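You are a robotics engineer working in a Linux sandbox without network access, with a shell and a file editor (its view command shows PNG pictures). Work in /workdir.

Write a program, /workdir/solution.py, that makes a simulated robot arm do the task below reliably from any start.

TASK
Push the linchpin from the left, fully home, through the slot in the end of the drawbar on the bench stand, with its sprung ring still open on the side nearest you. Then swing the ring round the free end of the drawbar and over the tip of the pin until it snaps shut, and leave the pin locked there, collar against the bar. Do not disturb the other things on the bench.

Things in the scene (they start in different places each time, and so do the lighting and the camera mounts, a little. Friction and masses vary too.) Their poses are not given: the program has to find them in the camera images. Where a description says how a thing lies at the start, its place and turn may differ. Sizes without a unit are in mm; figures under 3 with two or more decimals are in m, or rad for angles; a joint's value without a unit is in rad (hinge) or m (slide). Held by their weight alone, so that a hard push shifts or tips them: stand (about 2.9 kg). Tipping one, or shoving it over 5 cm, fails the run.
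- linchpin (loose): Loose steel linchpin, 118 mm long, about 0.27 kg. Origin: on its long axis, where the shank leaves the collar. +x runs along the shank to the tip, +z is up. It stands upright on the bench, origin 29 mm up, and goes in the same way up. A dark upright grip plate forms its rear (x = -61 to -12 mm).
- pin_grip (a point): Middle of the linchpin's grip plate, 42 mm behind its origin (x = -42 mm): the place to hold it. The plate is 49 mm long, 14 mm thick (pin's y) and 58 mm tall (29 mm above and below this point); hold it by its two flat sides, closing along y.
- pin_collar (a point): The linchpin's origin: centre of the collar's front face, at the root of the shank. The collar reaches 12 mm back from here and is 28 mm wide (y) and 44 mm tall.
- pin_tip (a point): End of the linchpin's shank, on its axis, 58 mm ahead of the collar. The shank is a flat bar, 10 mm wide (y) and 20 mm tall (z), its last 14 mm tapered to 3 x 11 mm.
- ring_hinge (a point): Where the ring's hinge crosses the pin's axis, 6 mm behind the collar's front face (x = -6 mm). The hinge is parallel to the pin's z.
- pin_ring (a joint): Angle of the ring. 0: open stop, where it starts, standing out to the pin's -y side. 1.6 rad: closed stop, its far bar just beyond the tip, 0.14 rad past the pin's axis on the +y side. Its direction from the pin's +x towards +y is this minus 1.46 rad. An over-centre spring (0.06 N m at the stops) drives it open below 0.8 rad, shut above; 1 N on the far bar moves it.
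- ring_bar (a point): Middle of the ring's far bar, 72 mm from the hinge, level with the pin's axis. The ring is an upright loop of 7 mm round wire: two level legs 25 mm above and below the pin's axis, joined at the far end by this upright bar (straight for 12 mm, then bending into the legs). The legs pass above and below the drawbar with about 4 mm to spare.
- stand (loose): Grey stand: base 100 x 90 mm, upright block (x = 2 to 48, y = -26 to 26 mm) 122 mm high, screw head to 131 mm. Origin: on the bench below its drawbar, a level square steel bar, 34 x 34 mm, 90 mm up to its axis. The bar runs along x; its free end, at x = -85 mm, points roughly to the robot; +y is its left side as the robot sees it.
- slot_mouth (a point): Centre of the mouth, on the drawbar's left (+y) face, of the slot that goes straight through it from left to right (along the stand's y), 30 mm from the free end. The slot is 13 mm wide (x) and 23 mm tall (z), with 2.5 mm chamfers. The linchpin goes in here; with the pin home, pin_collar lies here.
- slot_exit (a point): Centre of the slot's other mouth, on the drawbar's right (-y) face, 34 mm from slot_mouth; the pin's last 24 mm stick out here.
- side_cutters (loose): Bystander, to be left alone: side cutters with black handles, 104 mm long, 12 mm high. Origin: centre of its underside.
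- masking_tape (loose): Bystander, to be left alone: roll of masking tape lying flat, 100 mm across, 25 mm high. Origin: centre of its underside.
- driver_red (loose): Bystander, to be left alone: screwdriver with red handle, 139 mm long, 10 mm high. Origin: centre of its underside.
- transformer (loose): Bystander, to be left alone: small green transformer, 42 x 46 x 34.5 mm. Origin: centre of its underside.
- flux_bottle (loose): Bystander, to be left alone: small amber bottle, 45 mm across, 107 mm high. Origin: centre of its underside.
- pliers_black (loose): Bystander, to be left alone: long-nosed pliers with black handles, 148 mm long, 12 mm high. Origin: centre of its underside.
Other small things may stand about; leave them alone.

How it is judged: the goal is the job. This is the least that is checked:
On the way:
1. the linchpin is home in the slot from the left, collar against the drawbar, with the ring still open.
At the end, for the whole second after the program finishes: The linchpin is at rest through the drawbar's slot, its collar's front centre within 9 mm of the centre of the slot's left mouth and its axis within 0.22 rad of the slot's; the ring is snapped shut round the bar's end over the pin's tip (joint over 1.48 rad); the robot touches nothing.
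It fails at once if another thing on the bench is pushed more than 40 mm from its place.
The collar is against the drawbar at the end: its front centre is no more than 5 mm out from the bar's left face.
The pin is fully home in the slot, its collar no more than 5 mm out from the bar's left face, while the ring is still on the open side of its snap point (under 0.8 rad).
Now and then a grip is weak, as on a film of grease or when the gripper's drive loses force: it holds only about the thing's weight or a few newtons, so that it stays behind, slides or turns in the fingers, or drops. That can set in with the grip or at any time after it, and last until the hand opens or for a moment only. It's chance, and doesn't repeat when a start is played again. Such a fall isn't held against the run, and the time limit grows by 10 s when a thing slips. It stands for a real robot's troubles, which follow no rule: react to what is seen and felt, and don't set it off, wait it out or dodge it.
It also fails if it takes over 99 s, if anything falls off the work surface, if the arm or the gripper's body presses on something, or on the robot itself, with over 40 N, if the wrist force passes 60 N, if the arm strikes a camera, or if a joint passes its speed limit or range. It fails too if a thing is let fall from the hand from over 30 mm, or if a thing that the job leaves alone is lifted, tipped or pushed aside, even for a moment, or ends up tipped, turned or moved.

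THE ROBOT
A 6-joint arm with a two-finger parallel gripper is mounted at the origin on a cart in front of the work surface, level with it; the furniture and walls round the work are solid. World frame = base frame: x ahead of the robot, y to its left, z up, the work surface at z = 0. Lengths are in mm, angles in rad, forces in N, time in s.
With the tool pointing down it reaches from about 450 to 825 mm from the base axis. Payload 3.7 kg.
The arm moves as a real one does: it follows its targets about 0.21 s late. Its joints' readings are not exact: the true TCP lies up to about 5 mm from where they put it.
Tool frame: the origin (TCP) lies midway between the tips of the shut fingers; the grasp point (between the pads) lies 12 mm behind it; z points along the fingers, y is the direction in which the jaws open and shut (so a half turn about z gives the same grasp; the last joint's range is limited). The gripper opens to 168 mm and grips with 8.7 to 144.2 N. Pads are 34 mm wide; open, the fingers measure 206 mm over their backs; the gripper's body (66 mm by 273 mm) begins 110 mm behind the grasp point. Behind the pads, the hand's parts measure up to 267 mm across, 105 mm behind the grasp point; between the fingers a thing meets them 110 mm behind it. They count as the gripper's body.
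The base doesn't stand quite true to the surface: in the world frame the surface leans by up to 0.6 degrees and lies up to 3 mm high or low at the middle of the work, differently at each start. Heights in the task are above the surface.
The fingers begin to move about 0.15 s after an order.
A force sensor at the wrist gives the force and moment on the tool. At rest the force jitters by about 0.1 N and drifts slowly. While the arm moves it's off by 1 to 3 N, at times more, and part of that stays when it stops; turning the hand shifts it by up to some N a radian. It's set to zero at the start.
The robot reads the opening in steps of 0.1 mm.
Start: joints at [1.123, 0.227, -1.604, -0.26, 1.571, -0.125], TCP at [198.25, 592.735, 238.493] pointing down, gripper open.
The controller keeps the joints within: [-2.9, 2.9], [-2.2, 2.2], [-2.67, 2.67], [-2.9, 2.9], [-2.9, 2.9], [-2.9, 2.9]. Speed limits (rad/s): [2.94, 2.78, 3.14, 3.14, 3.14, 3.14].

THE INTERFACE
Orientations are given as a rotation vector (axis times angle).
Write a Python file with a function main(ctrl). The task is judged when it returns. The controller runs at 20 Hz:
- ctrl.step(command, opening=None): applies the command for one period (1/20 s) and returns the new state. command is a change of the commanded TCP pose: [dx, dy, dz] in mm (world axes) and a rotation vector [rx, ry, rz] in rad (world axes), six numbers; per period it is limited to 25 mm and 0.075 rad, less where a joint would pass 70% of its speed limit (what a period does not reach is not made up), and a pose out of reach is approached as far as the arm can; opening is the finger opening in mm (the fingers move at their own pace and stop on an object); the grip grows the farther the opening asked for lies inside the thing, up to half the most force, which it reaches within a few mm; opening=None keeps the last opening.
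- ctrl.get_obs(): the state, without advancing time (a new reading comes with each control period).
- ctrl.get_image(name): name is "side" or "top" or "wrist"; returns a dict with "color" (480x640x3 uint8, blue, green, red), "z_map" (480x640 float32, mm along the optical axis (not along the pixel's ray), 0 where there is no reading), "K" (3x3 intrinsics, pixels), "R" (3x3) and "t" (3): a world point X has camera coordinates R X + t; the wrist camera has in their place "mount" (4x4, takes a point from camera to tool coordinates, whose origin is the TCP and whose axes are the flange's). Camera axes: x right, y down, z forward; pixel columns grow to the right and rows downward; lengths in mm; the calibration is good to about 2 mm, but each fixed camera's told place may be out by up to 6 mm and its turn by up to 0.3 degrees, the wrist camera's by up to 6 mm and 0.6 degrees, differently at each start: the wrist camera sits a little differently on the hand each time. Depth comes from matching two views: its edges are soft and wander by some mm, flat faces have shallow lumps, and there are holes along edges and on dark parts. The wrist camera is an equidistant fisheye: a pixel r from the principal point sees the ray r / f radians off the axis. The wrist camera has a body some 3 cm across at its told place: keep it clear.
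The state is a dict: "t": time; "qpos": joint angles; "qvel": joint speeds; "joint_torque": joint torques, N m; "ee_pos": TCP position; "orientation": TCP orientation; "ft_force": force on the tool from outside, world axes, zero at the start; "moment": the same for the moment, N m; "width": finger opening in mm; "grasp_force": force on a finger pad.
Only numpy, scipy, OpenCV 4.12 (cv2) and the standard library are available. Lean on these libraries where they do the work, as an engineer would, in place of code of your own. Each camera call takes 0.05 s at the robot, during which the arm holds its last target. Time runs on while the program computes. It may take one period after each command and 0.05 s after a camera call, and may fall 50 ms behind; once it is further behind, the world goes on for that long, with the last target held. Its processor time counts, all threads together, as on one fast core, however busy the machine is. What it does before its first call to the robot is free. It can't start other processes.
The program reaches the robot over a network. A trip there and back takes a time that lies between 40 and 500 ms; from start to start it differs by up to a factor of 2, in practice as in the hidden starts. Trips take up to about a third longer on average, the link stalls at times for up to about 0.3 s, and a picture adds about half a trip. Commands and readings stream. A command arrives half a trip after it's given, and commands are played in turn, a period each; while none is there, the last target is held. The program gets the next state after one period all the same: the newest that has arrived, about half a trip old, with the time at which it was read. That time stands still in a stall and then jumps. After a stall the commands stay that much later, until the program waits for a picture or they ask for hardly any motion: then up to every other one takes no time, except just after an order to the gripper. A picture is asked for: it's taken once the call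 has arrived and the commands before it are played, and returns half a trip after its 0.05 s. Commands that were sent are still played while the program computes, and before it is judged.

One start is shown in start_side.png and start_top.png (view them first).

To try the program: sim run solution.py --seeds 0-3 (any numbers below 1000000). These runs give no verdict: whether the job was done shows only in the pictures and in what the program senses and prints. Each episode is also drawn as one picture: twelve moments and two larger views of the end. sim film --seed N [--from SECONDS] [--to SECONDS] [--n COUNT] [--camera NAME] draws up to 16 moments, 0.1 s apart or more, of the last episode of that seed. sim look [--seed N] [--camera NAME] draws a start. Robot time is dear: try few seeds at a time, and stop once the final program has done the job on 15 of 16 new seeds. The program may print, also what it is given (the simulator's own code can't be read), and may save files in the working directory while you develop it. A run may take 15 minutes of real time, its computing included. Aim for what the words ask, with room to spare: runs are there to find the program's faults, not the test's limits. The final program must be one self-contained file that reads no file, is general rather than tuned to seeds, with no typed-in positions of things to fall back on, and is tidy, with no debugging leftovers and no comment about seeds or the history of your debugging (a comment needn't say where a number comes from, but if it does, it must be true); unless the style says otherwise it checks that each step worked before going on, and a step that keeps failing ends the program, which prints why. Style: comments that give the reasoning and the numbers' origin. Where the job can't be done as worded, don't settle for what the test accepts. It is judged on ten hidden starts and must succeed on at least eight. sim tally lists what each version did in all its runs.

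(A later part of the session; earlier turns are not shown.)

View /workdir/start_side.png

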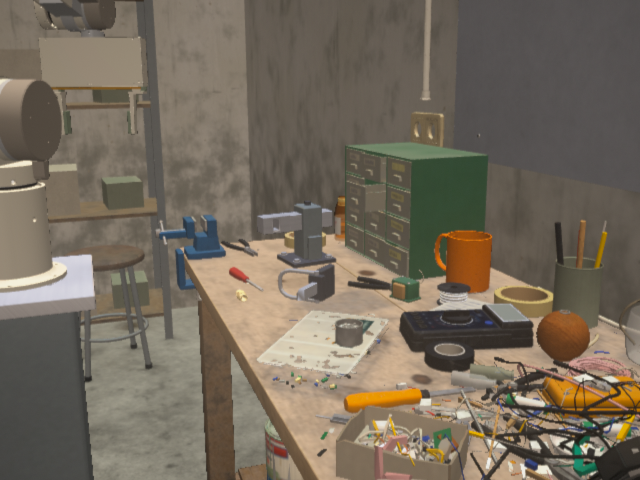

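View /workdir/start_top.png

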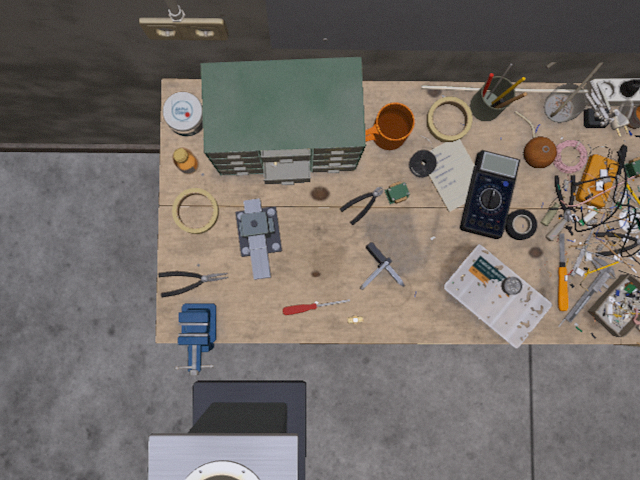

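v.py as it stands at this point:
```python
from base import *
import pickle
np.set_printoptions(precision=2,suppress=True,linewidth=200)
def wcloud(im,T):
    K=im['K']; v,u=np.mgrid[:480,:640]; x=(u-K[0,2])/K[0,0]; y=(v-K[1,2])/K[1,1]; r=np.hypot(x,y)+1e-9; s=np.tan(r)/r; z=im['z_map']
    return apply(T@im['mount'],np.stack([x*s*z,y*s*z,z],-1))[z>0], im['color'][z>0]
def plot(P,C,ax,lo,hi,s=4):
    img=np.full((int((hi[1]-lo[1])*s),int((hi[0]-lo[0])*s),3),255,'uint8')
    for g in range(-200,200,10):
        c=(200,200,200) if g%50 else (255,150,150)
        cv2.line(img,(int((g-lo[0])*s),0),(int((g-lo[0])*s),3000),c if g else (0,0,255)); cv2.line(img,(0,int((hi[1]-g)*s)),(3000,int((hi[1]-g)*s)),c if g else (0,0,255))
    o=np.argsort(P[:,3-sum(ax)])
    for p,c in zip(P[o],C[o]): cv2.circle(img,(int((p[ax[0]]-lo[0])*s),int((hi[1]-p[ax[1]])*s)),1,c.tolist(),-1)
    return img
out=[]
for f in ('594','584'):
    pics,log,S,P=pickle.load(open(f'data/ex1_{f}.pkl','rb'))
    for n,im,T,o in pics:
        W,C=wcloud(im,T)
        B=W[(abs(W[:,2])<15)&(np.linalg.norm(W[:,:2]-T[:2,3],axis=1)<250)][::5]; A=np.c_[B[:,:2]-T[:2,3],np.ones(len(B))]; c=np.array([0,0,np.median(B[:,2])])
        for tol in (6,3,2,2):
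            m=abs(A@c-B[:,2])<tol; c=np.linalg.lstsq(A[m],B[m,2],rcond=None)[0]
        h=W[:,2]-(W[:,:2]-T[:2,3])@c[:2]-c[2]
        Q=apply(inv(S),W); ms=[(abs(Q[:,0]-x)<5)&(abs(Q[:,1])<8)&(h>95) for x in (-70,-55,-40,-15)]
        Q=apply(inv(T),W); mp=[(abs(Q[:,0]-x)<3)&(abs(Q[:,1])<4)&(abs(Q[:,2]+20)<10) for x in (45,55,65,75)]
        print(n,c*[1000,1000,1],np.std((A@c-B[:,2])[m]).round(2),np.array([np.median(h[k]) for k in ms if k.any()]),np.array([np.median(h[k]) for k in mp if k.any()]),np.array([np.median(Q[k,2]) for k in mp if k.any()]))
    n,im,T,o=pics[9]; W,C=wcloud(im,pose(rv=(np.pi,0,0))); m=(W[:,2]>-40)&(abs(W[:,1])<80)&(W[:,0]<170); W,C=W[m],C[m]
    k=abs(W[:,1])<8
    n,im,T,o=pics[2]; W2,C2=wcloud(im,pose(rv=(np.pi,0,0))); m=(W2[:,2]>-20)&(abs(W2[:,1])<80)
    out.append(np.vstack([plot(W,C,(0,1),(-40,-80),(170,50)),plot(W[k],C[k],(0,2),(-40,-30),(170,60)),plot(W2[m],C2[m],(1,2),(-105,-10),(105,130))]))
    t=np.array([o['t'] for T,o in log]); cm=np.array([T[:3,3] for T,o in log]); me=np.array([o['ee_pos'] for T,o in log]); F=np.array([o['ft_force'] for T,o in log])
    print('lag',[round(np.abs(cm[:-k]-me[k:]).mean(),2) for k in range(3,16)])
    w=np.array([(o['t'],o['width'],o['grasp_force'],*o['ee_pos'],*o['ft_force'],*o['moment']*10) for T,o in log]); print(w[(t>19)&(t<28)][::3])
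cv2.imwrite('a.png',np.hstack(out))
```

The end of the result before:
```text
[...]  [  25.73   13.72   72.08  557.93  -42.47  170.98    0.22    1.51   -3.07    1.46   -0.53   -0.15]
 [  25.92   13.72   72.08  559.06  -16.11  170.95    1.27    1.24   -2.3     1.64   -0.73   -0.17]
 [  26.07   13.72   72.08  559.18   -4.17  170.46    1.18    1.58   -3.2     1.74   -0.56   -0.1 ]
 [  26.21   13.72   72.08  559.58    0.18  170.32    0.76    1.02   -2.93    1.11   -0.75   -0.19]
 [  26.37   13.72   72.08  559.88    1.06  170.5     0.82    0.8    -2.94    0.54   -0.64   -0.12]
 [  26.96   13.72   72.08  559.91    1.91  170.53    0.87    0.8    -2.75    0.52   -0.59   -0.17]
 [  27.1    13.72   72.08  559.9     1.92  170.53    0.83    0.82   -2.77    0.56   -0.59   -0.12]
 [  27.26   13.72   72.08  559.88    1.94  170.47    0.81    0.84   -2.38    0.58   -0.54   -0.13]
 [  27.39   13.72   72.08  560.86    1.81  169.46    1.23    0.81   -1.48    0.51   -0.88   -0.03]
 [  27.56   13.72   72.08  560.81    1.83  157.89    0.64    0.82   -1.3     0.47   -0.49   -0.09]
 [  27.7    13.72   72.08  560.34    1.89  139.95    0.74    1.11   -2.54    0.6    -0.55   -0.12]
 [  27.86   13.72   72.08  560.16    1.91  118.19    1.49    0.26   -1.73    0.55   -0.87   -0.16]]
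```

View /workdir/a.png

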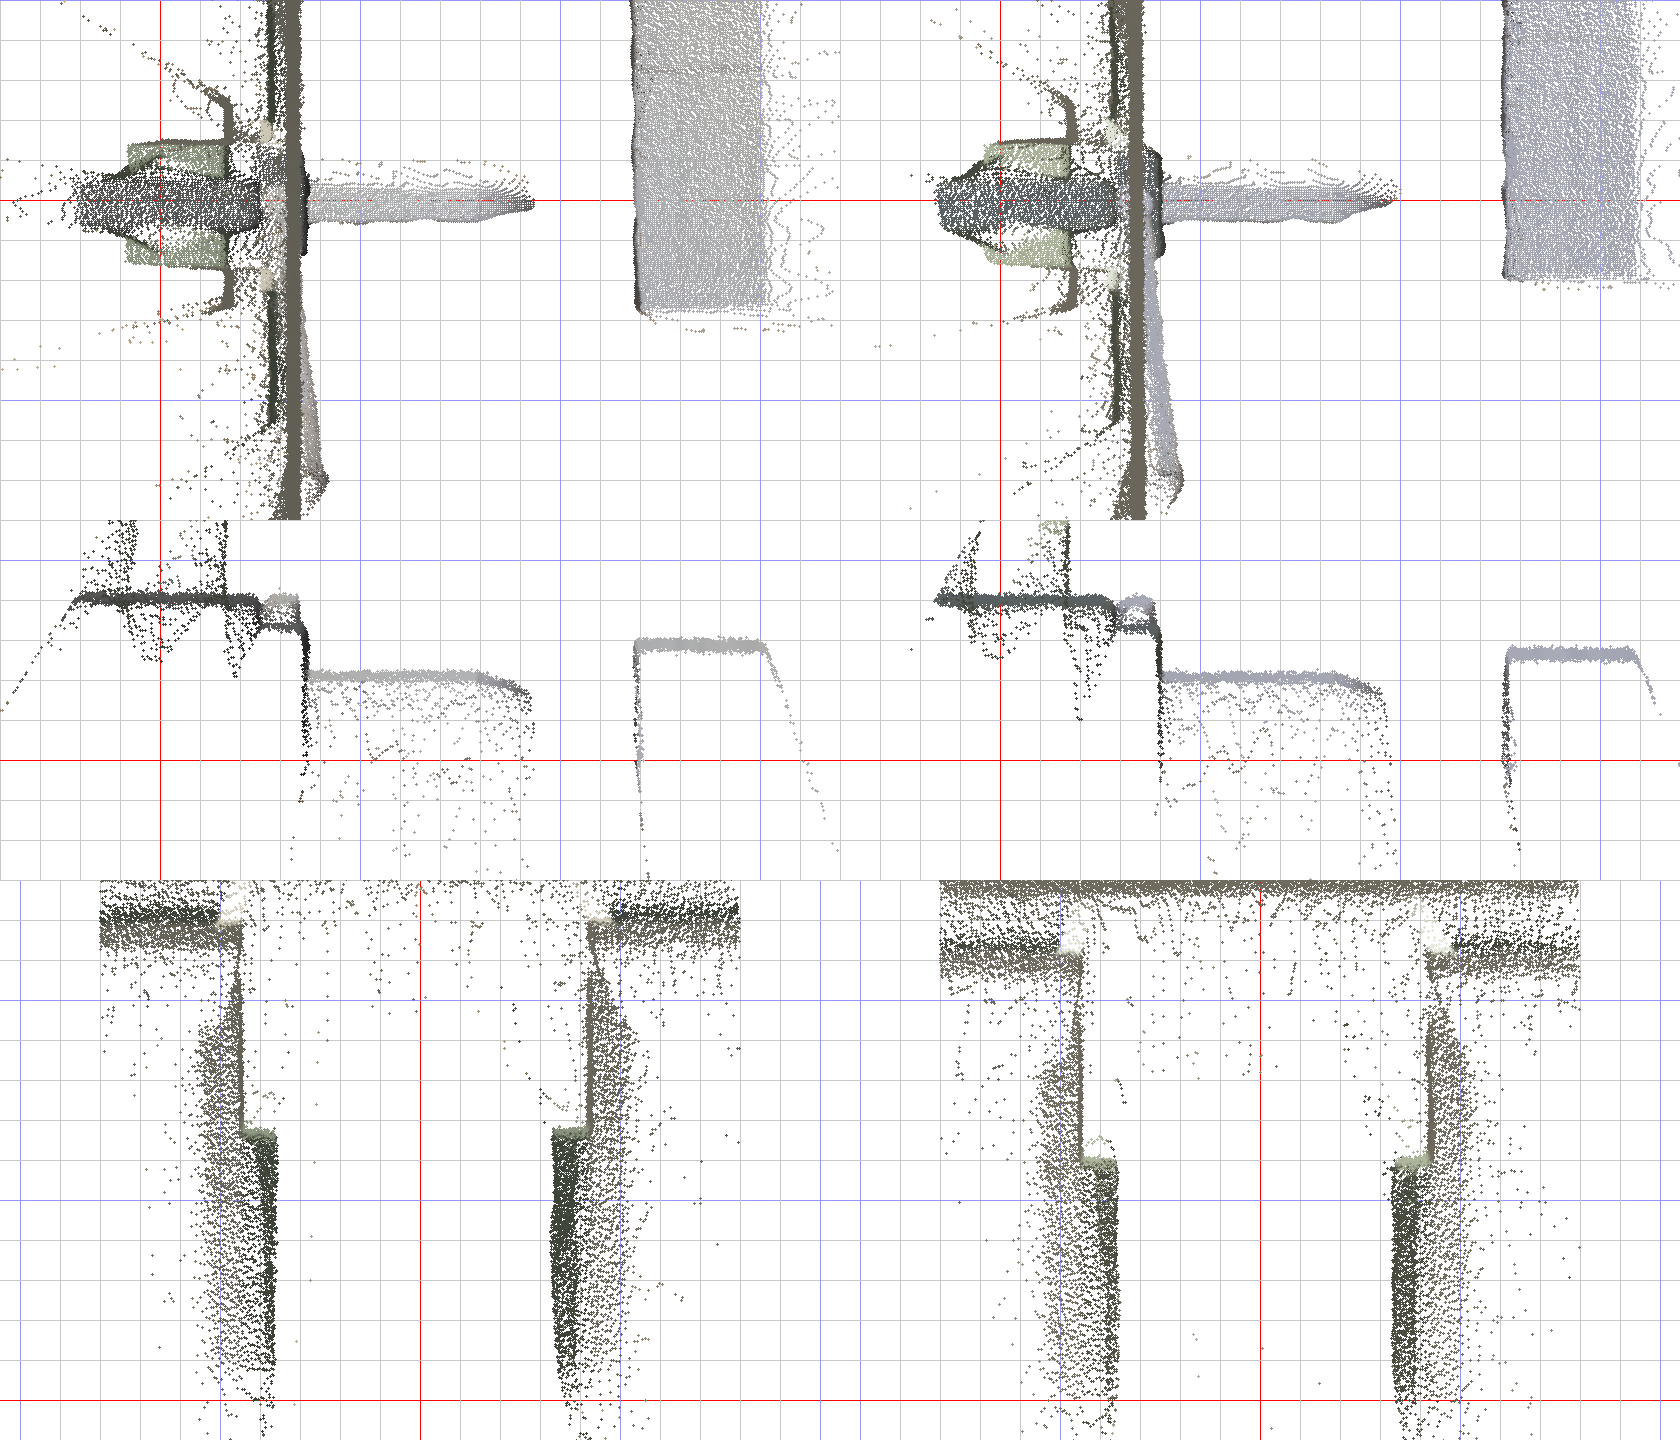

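```bash
cd /workdir; time (for s in $(seq 10 39); do sim look --seed $s --camera top; done) | tail -2; ls pics | head -5
python3 -c "
import cv2,glob,numpy as np
f=sorted(glob.glob('pics/look*'),key=lambda s:__import__('os').path.getmtime(s)); print(f[:3],cv2.imread(f[0]).shape)
L=[]
for i,n in enumerate(f):
    a=cv2.resize(cv2.imread(n),(640,480))[140:360,150:470].copy(); cv2.putText(a,str(10+i),(280,20),0,.6,(0,0,255),2); L.append(a)
cv2.imwrite('a.png',np.vstack([np.hstack(L[i:i+5]) for i in range(0,30,5)]))"
```

View /workdir/a.png

```text
picture: /workdir/pics/look_29.png
picture: /workdir/pics/look_30.png
film_8_3.png
film_8_4.png
look_1.png
look_10.png
look_11.png
['pics/look_1.png', 'pics/look_2.png', 'pics/look_3.png'] (480, 640, 3)

real	2m2.456s
user	0m1.088s
sys	0m0.299s
```

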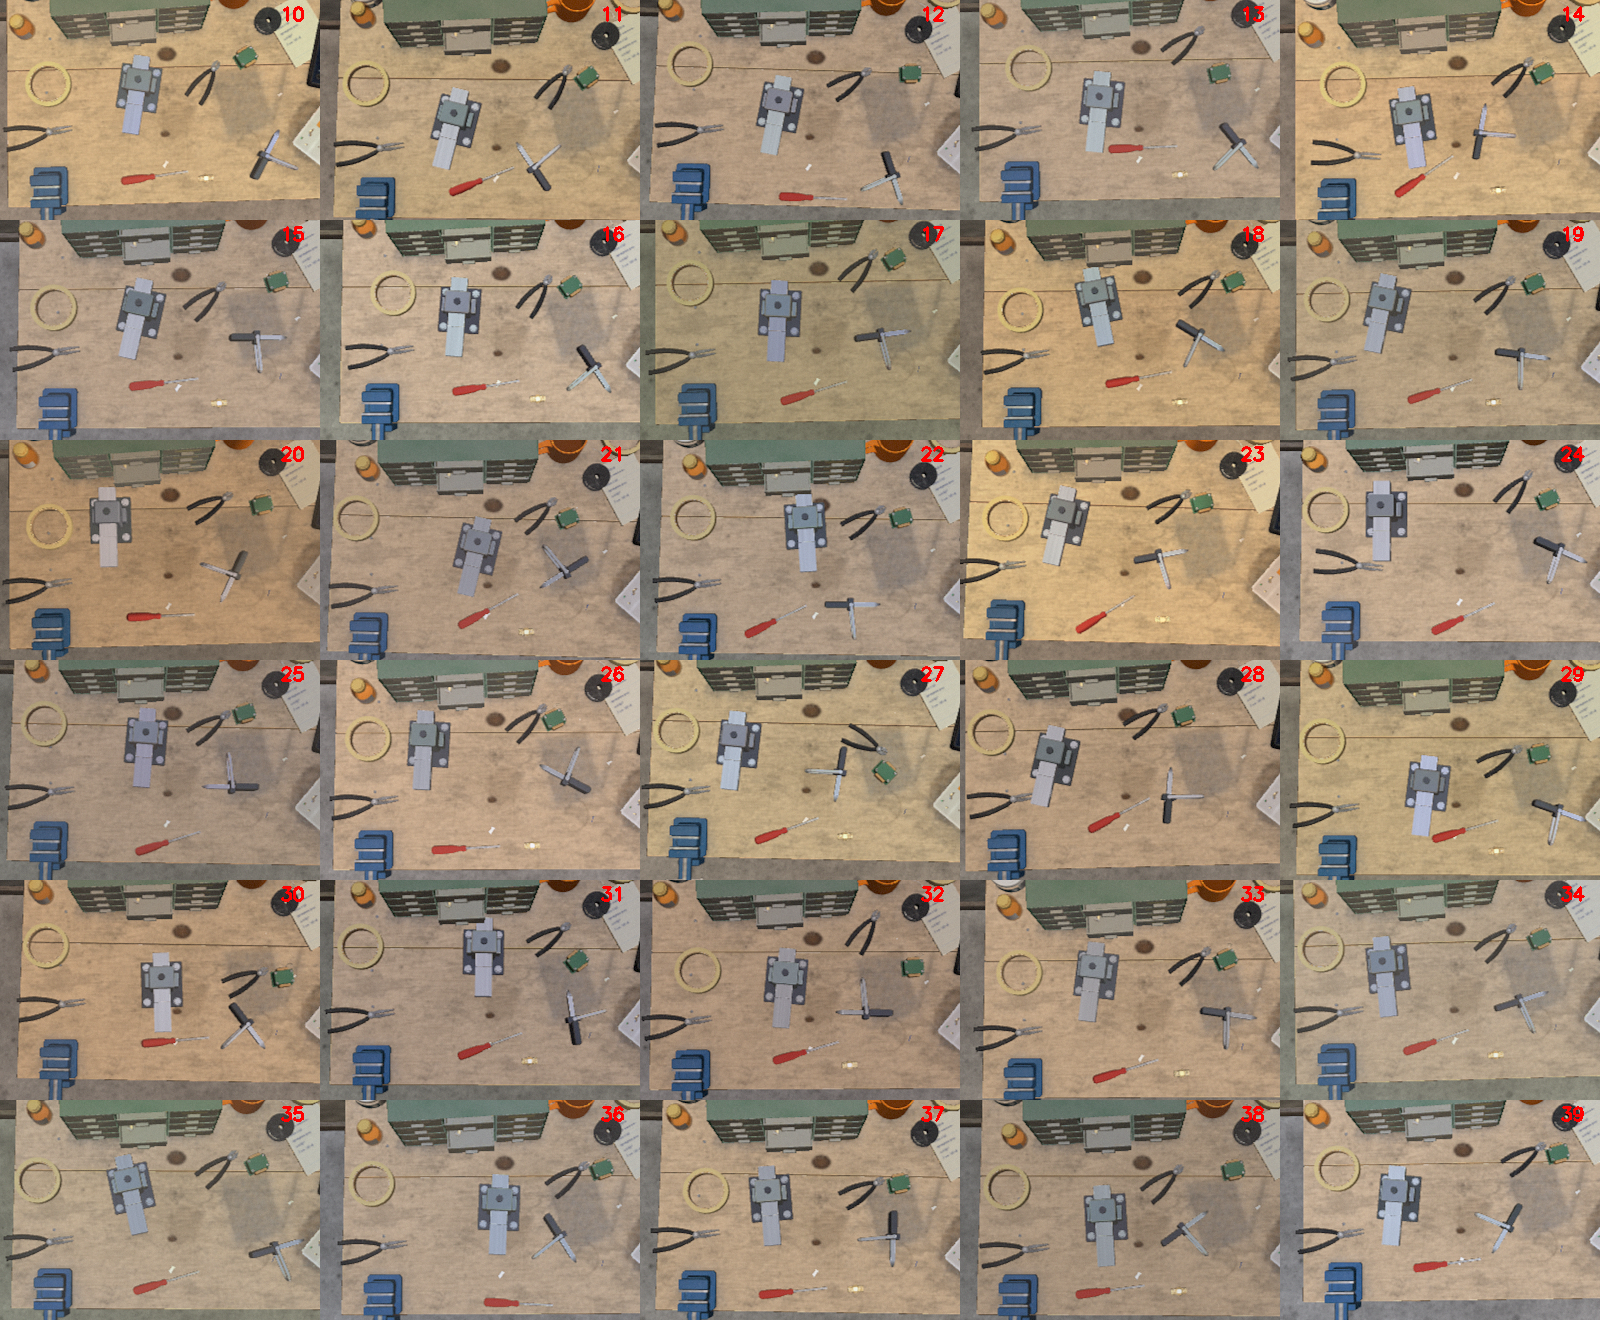

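```bash
cd /workdir; cat > p1.py <<'E'
"""Put the linchpin through the drawbar's slot and snap its ring shut.

The top camera finds the stand and the pin roughly and gives a height map for
planning.  Everything fine is done with the wrist camera, which is kept over
the pin's tip: it then sees shank and drawbar in ONE picture, so that the errors
of the camera's mount and of the joints (each several times the slot's 1.5 mm
of play) cancel.  Every step is checked by sight or feel; a pin that has slipped
is put down or found again, and gripped anew.

Units are mm, rad, N and s.  Poses are 4x4 matrices.  The "hand" frame is the
tool frame turned over (origin at the TCP, z up, y the closing direction, x
towards the wrist camera), so that a well-held pin has the same axes.
"""
from collections import deque, namedtuple

import cv2
import numpy as np
from numpy.linalg import inv, norm
from scipy import ndimage, optimize
from scipy.spatial.transform import Rotation

# ---- Sizes from the task's description. Boxes are (low corner, high corner).
PIN_AXIS_HEIGHT = 29.0
PIN_TIP, PIN_REAR = 58.0, -61.0
PLATE = ((PIN_REAR, -7, -29), (-12, 7, 29))
COLLAR = ((-12, -14, -22), (0, 14, 22))
HINGE = np.array([-6.0, 0, 0])
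RING_REACH, RING_LEG, RING_BEND, WIRE = 72.0, 25.0, 19.0, 3.5
RING_OFFSET, RING_SNAP, RING_SHUT = 1.46, 0.8, 1.6
BAR_END, BAR_HALF, BAR_TOP = -85.0, 17.0, 107.0
BAR = ((BAR_END, -17, 73), (70, 17, BAR_TOP))    # rear end: from the pictures
BLOCK = ((2, -26, 0), (48, 26, 122))
BASE = ((-30, -45, 0), (70, 45, 10))             # place and height: from the pictures
SLOT_MOUTH = (BAR_END + 30, BAR_HALF, 90)
PAD_HALF, FINGER = 17.0, 19.0                    # finger thickness: (206 - 168) / 2
BODY_HALF, BODY_HEIGHT = (33.0, 137.0), 117.0    # 105 + 12 mm above the TCP
DT = 0.05


class StepFailed(Exception):
    """A step did not work; it may be tried again."""


class GiveUp(Exception):
    """The job cannot be carried on safely."""


# ------------------------------------------------------------------ geometry

def pose(xyz=(0, 0, 0), yaw=0.0, pitch=0.0, roll=0.0):
    T = np.eye(4)
    T[:3, :3] = Rotation.from_euler("ZYX", (yaw, pitch, roll)).as_matrix()
    T[:3, 3] = xyz
    return T


def angles(T):
    """Yaw, pitch and roll of a pose."""
    return Rotation.from_matrix(T[:3, :3]).as_euler("ZYX")


def yaw_of(T):
    return np.arctan2(-T[0, 1], T[1, 1]) if abs(T[2, 0]) > 0.7 else np.arctan2(T[1, 0], T[0, 0])


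def apply(T, points):
    return np.asarray(points) @ T[:3, :3].T + T[:3, 3]


def raised(T, dz):
    return pose((0, 0, dz)) @ T


def wrap(angle):
    return (angle + np.pi) % (2 * np.pi) - np.pi


HOME = pose(SLOT_MOUTH, -np.pi / 2)              # the seated pin in the stand's frame


def box_distance(p, box):
    """Signed distance of points from a box."""
    d = np.maximum(box[0] - p, p - box[1])
    return norm(np.maximum(d, 0), axis=1) + np.minimum(d.max(axis=1), 0)


def stand_distance(p):
    return np.min([box_distance(p, box) for box in (BAR, BLOCK, BASE)], axis=0)


def ring_frame(ring):
    """In the pin's frame: origin at the hinge, x towards the ring's far bar."""
    return pose(HINGE, ring - RING_OFFSET)


def ring_distance(p, ring):
    """The wire follows the outline of a rectangle with rounded far corners."""
    u, v, w = apply(inv(ring_frame(ring)), p).T
    a, b = u - (RING_REACH - RING_BEND), abs(w) - (RING_LEG - RING_BEND)
    outline = np.hypot(np.maximum(a, 0), np.maximum(b, 0)) + np.minimum(np.maximum(a, b), 0) - RING_BEND
    return np.sqrt(outline ** 2 + v ** 2 + np.minimum(u, 0) ** 2) - WIRE


def pin_body_distance(p):
    half_y = np.interp(p[:, 0], (44, PIN_TIP), (5, 1.5))
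    half_z = np.interp(p[:, 0], (44, PIN_TIP), (10, 5.5))
    high = np.c_[np.full(len(p), PIN_TIP), half_y, half_z]
    shank = (high * (0, -1, -1), high)
    return np.min([box_distance(p, box) for box in (PLATE, COLLAR, shank)], axis=0)


def pin_distance(p, ring):
    return np.minimum(pin_body_distance(p), ring_distance(p, ring))


def grid(low, high, step):
    """Points that fill a box, its faces included."""
    axes = [np.linspace(a, b, int(np.ceil((b - a) / step)) + 1) for a, b in zip(low, high)]
    return np.stack(np.meshgrid(*axes, indexing="ij"), -1).reshape(-1, len(axes))


def ring_points(ring):
    """Points along the middle of the ring's wire."""
    a = np.linspace(0, np.pi / 2, 12)
    straight = RING_REACH - RING_BEND
    bend = np.c_[straight + RING_BEND * np.sin(a), 0 * a, RING_LEG - RING_BEND * (1 - np.cos(a))]
    upper = np.vstack([grid((0, 0, RING_LEG), (straight, 0, RING_LEG), 2), bend])
    return apply(ring_frame(ring), np.vstack([upper, upper * (1, 1, -1)]))


def pin_points(ring, step):
    """Points that fill the pin, for templates and for clearance checks."""
    shank, tip = ((0, -5, -10), (46, 5, 10)), ((46, -2, -6), (PIN_TIP, 2, 6))
    wire = ring_points(ring)[::max(1, int(step / 2)), None] + WIRE * np.vstack([np.eye(3), -np.eye(3)])
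    return np.vstack([grid(*box, step) for box in (PLATE, COLLAR, shank, tip)] + [wire.reshape(-1, 3)])


def fit_bench(points):
    """Plane z = c . (x, y, 1) through the bench, shedding the clutter in rounds."""
    points = points[abs(points[:, 2]) < 25]
    if len(points) < 500:
        raise StepFailed("the bench is not in the picture")
    points = points[::len(points) // 5000 + 1]
    A, z = np.c_[points[:, :2], np.ones(len(points))], points[:, 2]
    c = np.array([0, 0, np.median(z)])
    for tolerance in (10, 6, 4, 3):
        near = abs(A @ c - z) < tolerance
        c = np.linalg.lstsq(A[near], z[near], rcond=None)[0]
    return c


def on_plane(c, x, y, yaw):
    """Pose of a thing that stands on the plane c."""
    tilt = pose((x, y, c @ (x, y, 1)), 0, -np.arctan(c[0]), np.arctan(c[1]))
    return tilt @ pose(yaw=yaw)


# ---------------------------------------------------------------- perception

class HeightMap:
    """Heights over the bench on a grid that covers the arm's reach ahead of it."""
    CELL = 3.0
    ORIGIN = np.array([200.0, -650.0])
    SHAPE = (230, 380)

    def __init__(self, points):
        self.bench = fit_bench(points)
        height = points[:, 2] - points[:, :2] @ self.bench[:2] - self.bench[2]
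        ij = self.cells(points)
        inside = ((ij >= 0) & (ij < self.SHAPE)).all(axis=1)
        top = np.full(self.SHAPE, -1e4, np.float32)
        np.maximum.at(top, tuple(ij[inside].T), height[inside].astype(np.float32))
        # Holes take their nearest reading; wide ones are unseen or off the bench.
        gap, nearest = ndimage.distance_transform_edt(top < -30, return_indices=True)
        self.unknown = gap > 3
        self.height = np.where(self.unknown, 0, np.maximum(top[tuple(nearest)], 0)).astype(np.float32)

    def cells(self, points):
        return np.rint((points[..., :2] - self.ORIGIN) / self.CELL).astype(int)

    def lookup(self, layer, points):
        ij = np.clip(self.cells(points), 0, np.array(self.SHAPE) - 1)
        return layer[ij[..., 0], ij[..., 1]]

    def erase(self, points, margin):
        free = np.ones(self.SHAPE, bool)
        free[tuple(np.clip(self.cells(points), 0, np.array(self.SHAPE) - 1).T)] = False
        self.height[ndimage.distance_transform_edt(free) * self.CELL < margin] = 0

    def match(self, solid, yaws, near=None):
        """Best (misfit, pose) of a solid, given as points, on the bench.

        The misfit is 0 for a perfect match and 1 for bare bench.  A rim of
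        bench is compared too, so that parts of larger things do not match.
        """
        n = int(norm(solid[:, :2], axis=1).max() / self.CELL) + 5
        low, high = np.zeros(2, int), np.array(self.SHAPE)
        if near is not None:
            centre, span = self.cells(np.asarray(near[0])), int(near[1] / self.CELL) + n
            low, high = np.maximum(centre - span, 0), centre + span + 1
        scene = np.minimum(self.height[low[0]:high[0], low[1]:high[1]], 140)
        solid = solid[np.argsort(solid[:, 2])]   # the highest point is drawn last
        best = (np.inf, None)
        for yaw in yaws:
            ij = np.rint(apply(pose(yaw=yaw), solid)[:, :2] / self.CELL).astype(int) + n
            template = np.zeros((2 * n + 1, 2 * n + 1), np.float32)
            template[tuple(ij.T)] = solid[:, 2]
            mask = cv2.dilate(np.float32(template > 0), np.ones((9, 9)))
            template = cv2.GaussianBlur(template, (0, 0), 0.8)
            squares = (cv2.matchTemplate(scene ** 2, mask, cv2.TM_CCORR)
                       - 2 * cv2.matchTemplate(scene, template, cv2.TM_CCORR))
            least, _, (j, i), _ = cv2.minMaxLoc(squares)
            misfit = 1 + least / (template ** 2).sum()
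            if misfit < best[0]:
                best = (misfit, on_plane(self.bench, *(self.ORIGIN + (low + (i, j) + n) * self.CELL), yaw))
        return best


def top_cloud(image):
    v, u = np.nonzero(image["z_map"])
    rays = np.c_[u, v, np.ones(len(u))] @ inv(image["K"]).T
    return (rays * image["z_map"][v, u, None] - image["t"]) @ image["R"]


Pin = namedtuple("Pin", "pose ring support")


class View:
    """One wrist picture, as world points, and the things that can be fitted to it."""

    def __init__(self, image, hand, width, mount_shift):
        self.hand, self.colour, self.K, self.depth = hand, image["color"], image["K"], image["z_map"]
        mount = pose(mount_shift, roll=np.pi) @ image["mount"]
        self.camera = hand @ mount
        # Soft edges leave points hanging in the air: drop steep steps and the rims of holes.
        step = cv2.morphologyEx(self.depth, cv2.MORPH_GRADIENT, np.ones((3, 3)))
        v, u = np.nonzero((self.depth > 0) & (self.depth < 600) & (step < 9))
        xy = (np.c_[u, v] - self.K[:2, 2]) / self.K[0, 0]
        angle = np.maximum(np.hypot(*xy.T), 1e-9)
        rays = np.c_[xy * (np.tan(angle) / angle)[:, None], np.ones(len(u))]
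        p = apply(mount, rays * self.depth[v, u, None])
        x, y, z = abs(p[:, 0]), abs(p[:, 1]) - width / 2, p[:, 2]
        fingers = (x < PAD_HALF + 7) & (y > -1) & (y < FINGER + 9) & (z > -8)
        body = (x < BODY_HALF[0] + 10) & (abs(p[:, 1]) < BODY_HALF[1] + 8) & (z > 90)
        self.finger_points = p[fingers & ~body]
        self.points = apply(hand, p[~(fingers | body)])
        self.bench = fit_bench(self.points)
        height = self.points[:, 2] - self.points[:, :2] @ self.bench[:2] - self.bench[2]
        self.things = self.points[height > 5]

    def project(self, points):
        """Pixels (equidistant fisheye) and depths of world points."""
        p = apply(inv(self.camera), points).reshape(1, -1, 3)
        pixels = cv2.fisheye.projectPoints(p, np.zeros(3), np.zeros(3), self.K, np.zeros(4))[0]
        return pixels.reshape(points.shape[:-1] + (2,)).astype(np.float32), p[0, :, 2]

    def seen(self, points):
        """Share of points inside a thing that have a surface just in front of them.

        Points hidden far behind something, or without a reading, count neither way.
        """
        pixels, depth = self.project(points)
        reading = cv2.remap(self.depth, pixels[None], None, cv2.INTER_NEAREST)[0]
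        counted = reading > depth - 62           # the pin is 58 mm tall
        return np.sum(counted & (reading < depth + 4)) / max(counted.sum(), 0.4 * len(points))

    def edge(self, T, start, end, normal):
        """How far the colour edge lies along `normal` from a line given in frame T.

        Depth edges wander by a millimetre or so; colour edges do not.
        """
        offsets = np.arange(-3, 3.01, 0.1)
        strip = np.linspace(start, end, 24)[:, None] + offsets[:, None] * np.asarray(normal)
        pixels = self.project(apply(T, strip))[0]
        colours = cv2.remap(self.colour, pixels, None, cv2.INTER_LINEAR).astype(float)
        slope = ndimage.gaussian_filter1d(colours, 3, axis=1, order=1)
        strength = np.median(norm(slope, axis=2), axis=0)
        return offsets[np.argmax(strength * np.exp(-0.5 * (offsets / 2) ** 2))]

    def fit(self, distance, T, free, gates, points):
        """Refine the pose T so that the points lie on the surface distance() == 0.

        `free` lists which of x, y, z, yaw, pitch, roll may change.  Each round
        takes only the points within its gate of the surface.
        """
        def moved(values):
            d = np.zeros(6)
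            d[list(free)] = values
            return pose(d[:3], *d[3:] / 50)      # angles as mm on a 50 mm arm

        for gate in gates:
            p = apply(inv(T), points)
            p = p[abs(distance(p)) < gate]
            if len(p) < 60:
                break
            p = p[::len(p) // 900 + 1]
            result = optimize.least_squares(
                lambda d: np.r_[distance(apply(inv(moved(d - 10)), p)), 0.1 * (d - 10)],
                np.full(len(free), 10.0),        # offset, since step sizes scale with the start value
                loss="soft_l1", f_scale=0.7, diff_step=0.005, max_nfev=8, xtol=1e-3)
            T = T @ moved(result.x - 10)
        return T

    def around(self, T, radius):
        p = self.things[norm(self.things - T[:3, 3], axis=1) < radius]
        return p[::len(p) // 8000 + 1]

    def stand(self, guess):
        """Pose of the stand, most exact at the slot."""
        T = on_plane(self.bench, guess[0, 3], guess[1, 3], yaw_of(guess))
        points = self.around(T @ pose((-25, 0, BAR_TOP)), 90)
        local = apply(inv(T), points)
        # Only the tops of bar and block: the pin's ring and plate stand higher than the bar.
        tops = (abs(local[:, 2] - BAR_TOP) < 3) | ((local[:, 0] > -15) & (abs(local[:, 2] - 120) < 4))
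        T = self.fit(stand_distance, T, (0, 1, 2, 3), (18, 5, 2), points[tops])

        x, y, z = apply(inv(T), points).T
        top = (abs(x - SLOT_MOUTH[0]) < 26) & (abs(y) < 13) & (abs(z - BAR_TOP) < 2.5)
        if top.sum() < 80:
            raise StepFailed("the drawbar is not where it was expected")
        # The depth fit holds the bar only loosely lengthwise: start from the last points on it.
        end = np.percentile(x[(abs(y) < 13) & (abs(z - BAR_TOP) < 2.5) & (x < -50)], 1) - 1
        T = T @ pose((end - BAR_END, 0, np.median(z[top]) - BAR_TOP))
        for _ in range(2):
            front, rear = (np.mean([self.edge(T, (x0, side, BAR_TOP), (x0 + 16, side, BAR_TOP), (0, 1, 0))
                                    for side in (-BAR_HALF, BAR_HALF)]) for x0 in (-84, -22))
            along = self.edge(T, (BAR_END, -14, BAR_TOP), (BAR_END, 14, BAR_TOP), (1, 0, 0))
            turn = (rear - front) / 62           # the stretches' middles: x = -76 and -14
            T = T @ pose((along, rear + 14 * turn, 0), turn)
        return T

    def pin(self, guess, stand, ring=0.0, free=range(6), gates=(12, 5, 2.5)):
        """Fit the pin near a guess.  `support` is the seen share of its least seen part."""
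        points = self.around(guess, 105)
        points = points[stand_distance(apply(inv(stand), points)) > 2.5]
        T = guess
        for gate in gates:
            T = self.fit(lambda p: pin_distance(p, ring), T, free, (gate,), points)
            p = apply(inv(T), points)
            p = p[(pin_body_distance(p) > 3) & (abs(p[:, 2]) < 33)] - HINGE
            angle = np.arctan2(p[:, 1], p[:, 0]) + RING_OFFSET
            angle = angle[(abs(np.hypot(p[:, 0], p[:, 1]) - 52) < 25) & (abs(angle - RING_SNAP) < 1.05)]
            if len(angle) > 15:
                ring = np.median(angle)
        parts = (grid((4, 0, 0), (50, 0, 0), 2), grid((-56, 0, 0), (-16, 0, 0), 2), ring_points(ring))
        return Pin(T, ring, min(self.seen(apply(T, part)) for part in parts))

    def sharpen_shank(self, T):
        """Correct a fitted pin sideways by the colour edges of its shank's top."""
        shift = np.mean([self.edge(T, (14, side, 10), (42, side, 10), (0, 1, 0)) for side in (-5, 5)])
        return T @ pose((0, shift, 0))
E
cat > v.py <<'E'
from p1 import *
import pickle,glob,time
cv2.setNumThreads(1)
np.set_printoptions(precision=3,suppress=True,linewidth=200)
def f6(T): return np.r_[T[:3,3].round(2),angles(T)]
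SS=np.vstack([grid((*b[0][:2],b[1][2]),b[1],2) for b in (BASE,BAR,BLOCK)])
PP=pin_points(0,2)+(0,0,29)
for f in sorted(glob.glob('data/cap_*')):
    d=pickle.load(open(f,'rb')); t=time.process_time()
    M=HeightMap(top_cloud(d['top'])); a,S=M.match(SS,np.arange(-.7,.71,.05)); 
    for k in (1,.75):
        b,P=M.match(PP*(1,1,k),np.arange(-np.pi,np.pi,.1))
        print(round(a,2),f6(S),round(b,2),f6(P),time.process_time()-t)
    M.erase(apply(P,PP),15); print('  2nd',M.match(PP*(1,1,.75),np.arange(-np.pi,np.pi,.1))[0])
Q=[];X=[]
for f in ('594','584'):
    pics,log,S,P=pickle.load(open(f'data/ex1_{f}.pkl','rb'))
    Q+=[o['qpos'] for T,o in log]; X+=[o['ee_pos'] for T,o in log]
    for n,im,T,o in pics:
        t=time.process_time(); H=T@pose(roll=np.pi); v=View(im,H,o['width'],(0,0,0)); t1=time.process_time()
        if n[0]=='s' or n in('over','pre','near'):
            s=v.stand(S); print(n,'stand',f6(s@HOME),[round(v.edge(s,(x0,y,107),(x0+16,y,107),(0,1,0)),1) for x0 in (-84,-50,-22) for y in (-17,17)],round(t1-t,2),round(time.process_time()-t1,2))
        if n[0]=='s':
            p=v.finger_points; m=(p[:,2]>15)&(p[:,2]<50)&(abs(p[:,1])>42)&(abs(p[:,1])<48); k=(abs(p[:,0]-6)<4)&(abs(p[:,2]-63)<10)&(abs(abs(p[:,1])-41)<3);print('   finger',np.median(p[m,0]),m.sum(),np.median(p[k,2]))
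        t1=time.process_time()
        if n in('p1','p2','p3','g'):
            p=v.pin(P,S); print(n,'pin',f6(p.pose),round(p.ring,3),p.support,round(time.process_time()-t1,2))
        if n in('g','lift','over','pre','near'):
            p=v.pin(H@pose((40,0,10)),S); print(n,'inhand',f6(inv(H)@p.pose),round(p.ring,3),p.support,apply(inv(H)@v.sharpen_shank(p.pose),(28,0,0)),round(time.process_time()-t1,2))
Q=np.array(Q);X=np.array(X)
d=np.median(X[:,1]*np.cos(Q[:,0])-X[:,0]*np.sin(Q[:,0])); r=X[:,0]*np.cos(Q[:,0])+X[:,1]*np.sin(Q[:,0])
A=np.c_[np.sin(Q[:,1]),np.sin(Q[:,1]-Q[:,2]),np.ones(len(Q))]; B=np.c_[np.cos(Q[:,1]),np.cos(Q[:,1]-Q[:,2]),np.ones(len(Q))]
a=np.linalg.lstsq(A,r,rcond=None)[0];b=np.linalg.lstsq(B,X[:,2],rcond=None)[0]; print(d,a,b,np.std(A@a-r))
for R in (340,360,380,400,450):
    print(R,[round(np.arccos(((np.sqrt(R*R-d*d)-a[2])**2+(z-b[2])**2-a[0]**2-a[1]**2)/2/a[0]/a[1]),2) for z in (20,80,150,240)])
E
OMP_NUM_THREADS=1 OPENBLAS_NUM_THREADS=1 python3 v.py
```

```text
0.11 [599.    -65.      6.73   -0.25   -0.004   0.007] 0.11 [ 563.    -233.       5.58     1.658   -0.005   -0.006] 0.270782407
0.11 [599.    -65.      6.73   -0.25   -0.004   0.007] 0.16 [ 563.    -233.       5.58     1.658   -0.005   -0.006] 0.40758328600000004
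  2nd 0.46712756
0.14 [ 584.    -140.      -0.27    -0.2      0.004   -0.003] 0.15 [ 518.    -338.       0.4     -2.242   -0.004   -0.002] 0.277260058
0.14 [ 584.    -140.      -0.27    -0.2      0.004   -0.003] 0.19 [ 518.    -338.       0.4     -2.242   -0.004   -0.002] 0.3860752299999999
  2nd 0.47069943
0.07 [557.    -83.      7.99   -0.25    0.      0.003] 0.16 [ 464.    -251.       7.38     1.858   -0.003   -0.002] 0.22804016299999996
0.07 [557.    -83.      7.99   -0.25    0.      0.003] 0.16 [ 464.    -251.       7.38     1.858   -0.003   -0.002] 0.35455368499999973
  2nd 0.41465652
0.09 [593.    -92.      9.03   -0.1    -0.001   0.005] 0.2 [ 374.    -299.       7.54    -2.942    0.003   -0.005] 0.2094034119999999
0.09 [593.    -92.      9.03   -0.1    -0.001   0.005] 0.16 [ 374.    -299.       7.54    -2.942    0.003   -0.005] 0.31958347699999967
  2nd 0.45188951
0.16 [ 593.    -119.      -4.1     -0.1     -0.01    -0.001] 0.15 [ 488.    -353.      -4.62    -1.642   -0.001    0.01 ] 0.212246382
0.16 [ 593.    -119.      -4.1     -0.1     -0.01    -0.001] 0.18 [ 488.    -353.      -4.62    -1.642   -0.001    0.01 ] 0.319397575
  2nd 0.4592048
0.07 [566.    -47.     -3.31    0.2     0.008   0.001] 0.13 [ 521.    -329.      -2.89     0.858    0.006    0.006] 0.20710096200000017
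0.07 [566.    -47.     -3.31    0.2     0.008   0.001] 0.21 [ 521.    -329.      -2.89     0.858    0.006    0.006] 0.3141992280000001
  2nd 0.37730676
s1 stand [544.78  -93.64   92.33   -1.725   0.01    0.018] [np.float64(-0.1), np.float64(0.3), np.float64(-0.3), np.float64(0.0), np.float64(0.3), np.float64(-0.4)] 0.07 0.05
   finger 16.998659417128493 496 66.72027011878686
s2 stand [545.01  -94.46   92.25   -1.73    0.009   0.018] [np.float64(-0.1), np.float64(0.1), np.float64(-0.2), np.float64(0.1), np.float64(0.4), np.float64(-0.3)] 0.04 0.05
   finger 16.902366938422524 506 66.7879039726906
s3 stand [546.05  -94.57   93.38   -1.74    0.009   0.019] [np.float64(0.1), np.float64(0.0), np.float64(0.3), np.float64(0.2), np.float64(0.2), np.float64(-0.1)] 0.03 0.04
   finger 16.925792305379595 520 66.76203089932397
p1 pin [ 488.63  -347.58    30.72    -1.699    0.013    0.02 ] 0.014 1.0 0.06
p2 pin [ 486.32  -347.39    30.17    -1.741    0.007    0.026] 0.062 1.0 0.06
p3 pin [ 485.66  -347.72    30.1     -1.756    0.008    0.023] 0.08 1.0 0.07
g pin [ 488.62  -347.89    30.41    -1.686    0.008    0.009] 0.068 1.0 0.07
g inhand [35.99   0.2   11.19  -0.045  0.009  0.009] 0.068 1.0 [63.964 -1.    10.944] 0.16
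lift inhand [36.16   0.03  11.12  -0.038  0.007  0.005] 0.059 1.0 [64.151 -0.839 10.925] 0.08
over stand [545.32  -93.59   92.74   -1.733   0.009   0.018] [np.float64(-0.3), np.float64(0.3), np.float64(0.0), np.float64(0.3), np.float64(0.3), np.float64(-0.1)] 0.03 0.04
over inhand [36.18   0.13  11.21  -0.052  0.008  0.011] 0.074 1.0 [64.149 -1.084 10.978] 0.09
pre stand [545.01  -94.08   92.13   -1.727   0.009   0.018] [np.float64(-0.1), np.float64(0.1), np.float64(-0.3), np.float64(0.0), np.float64(0.4), np.float64(-0.4)] 0.04 0.04
pre inhand [36.07   0.24  11.25  -0.047  0.007  0.009] 0.067 1.0 [64.047 -0.917 11.039] 0.07
near stand [545.27  -95.44   93.91   -1.735   0.008   0.018] [np.float64(-0.3), np.float64(0.4), np.float64(-0.2), np.float64(0.3), np.float64(0.1), np.float64(-0.1)] 0.03 0.04
near inhand [36.04  -0.95  11.34  -0.015  0.007  0.016] 0.041 0.9746835443037974 [64.048 -0.834 11.149] 0.08
s1 stand [ 541.57  -123.61    90.47    -1.763    0.002    0.   ] [np.float64(-1.1), np.float64(1.1), np.float64(-2.7), np.float64(0.6), np.float64(0.1), np.float64(0.0)] 0.05 0.04
   finger 17.545641591996258 499 59.7219786353094
s2 stand [ 542.03  -123.51    90.45    -1.784    0.002    0.   ] [np.float64(-0.2), np.float64(0.1), np.float64(-0.4), np.float64(0.2), np.float64(0.0), np.float64(-0.1)] 0.04 0.05
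   finger 17.507936378161865 480 59.81474933208442
s3 stand [ 542.68  -123.34    91.48    -1.794    0.002    0.001] [np.float64(0.2), np.float64(-0.2), np.float64(-0.2), np.float64(-0.2), np.float64(-0.1), np.float64(0.0)] 0.03 0.03
   finger 17.46438008274314 510 59.800371092368025
p1 pin [ 523.83  -344.1     30.81    -2.279    0.004    0.015] 0.04 1.0 0.07
p2 pin [ 522.86  -343.98    30.37    -2.291    0.002    0.013] 0.044 1.0 0.07
p3 pin [ 522.12  -344.01    30.36    -2.301    0.       0.016] 0.052 1.0 0.07
g pin [ 516.62  -338.27    30.45    -2.389    0.005    0.008] 0.071 1.0 0.07
g inhand [39.84   0.7   10.84  -0.046  0.005  0.007] 0.07 1.0 [67.818 -0.39  10.691] 0.14
lift inhand [40.05   0.34  10.82  -0.048  0.004  0.01 ] 0.068 1.0 [68.048 -0.45  10.729] 0.06
over stand [ 542.24  -122.59    90.7     -1.785    0.002    0.   ] [np.float64(-0.3), np.float64(0.2), np.float64(-0.4), np.float64(0.2), np.float64(-0.1), np.float64(0.1)] 0.03 0.04
over inhand [40.04   0.11  10.87  -0.062  0.004  0.006] 0.083 1.0 [68.007 -1.37  10.746] 0.05
pre stand [ 542.01  -123.29    90.24    -1.78     0.003    0.   ] [np.float64(-0.2), np.float64(0.2), np.float64(-0.3), np.float64(0.1), np.float64(0.2), np.float64(-0.2)] 0.03 0.04
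pre inhand [39.95   0.32  10.85  -0.048  0.004  0.008] 0.071 1.0 [67.925 -0.864 10.735] 0.06
near stand [ 541.68  -123.46    91.67    -1.787    0.002    0.001] [np.float64(-0.3), np.float64(0.1), np.float64(-0.2), np.float64(0.2), np.float64(-0.1), np.float64(0.0)] 0.03 0.03
near inhand [40.09   0.22  10.92  -0.054  0.004  0.008] 0.074 1.0 [68.061 -1.09  10.807] 0.08
77.80548443737257 [334.474 327.414 228.845] [334.465 326.794  -3.089] 0.5076433188193535
340 [np.float64(2.82), np.float64(2.74), np.float64(2.58), np.float64(2.32)]
360 [np.float64(2.76), np.float64(2.69), np.float64(2.54), np.float64(2.29)]
380 [np.float64(2.7), np.float64(2.64), np.float64(2.5), np.float64(2.26)]
400 [np.float64(2.64), np.float64(2.58), np.float64(2.45), np.float64(2.22)]
450 [np.float64(2.48), np.float64(2.43), np.float64(2.32), np.float64(2.12)]
```

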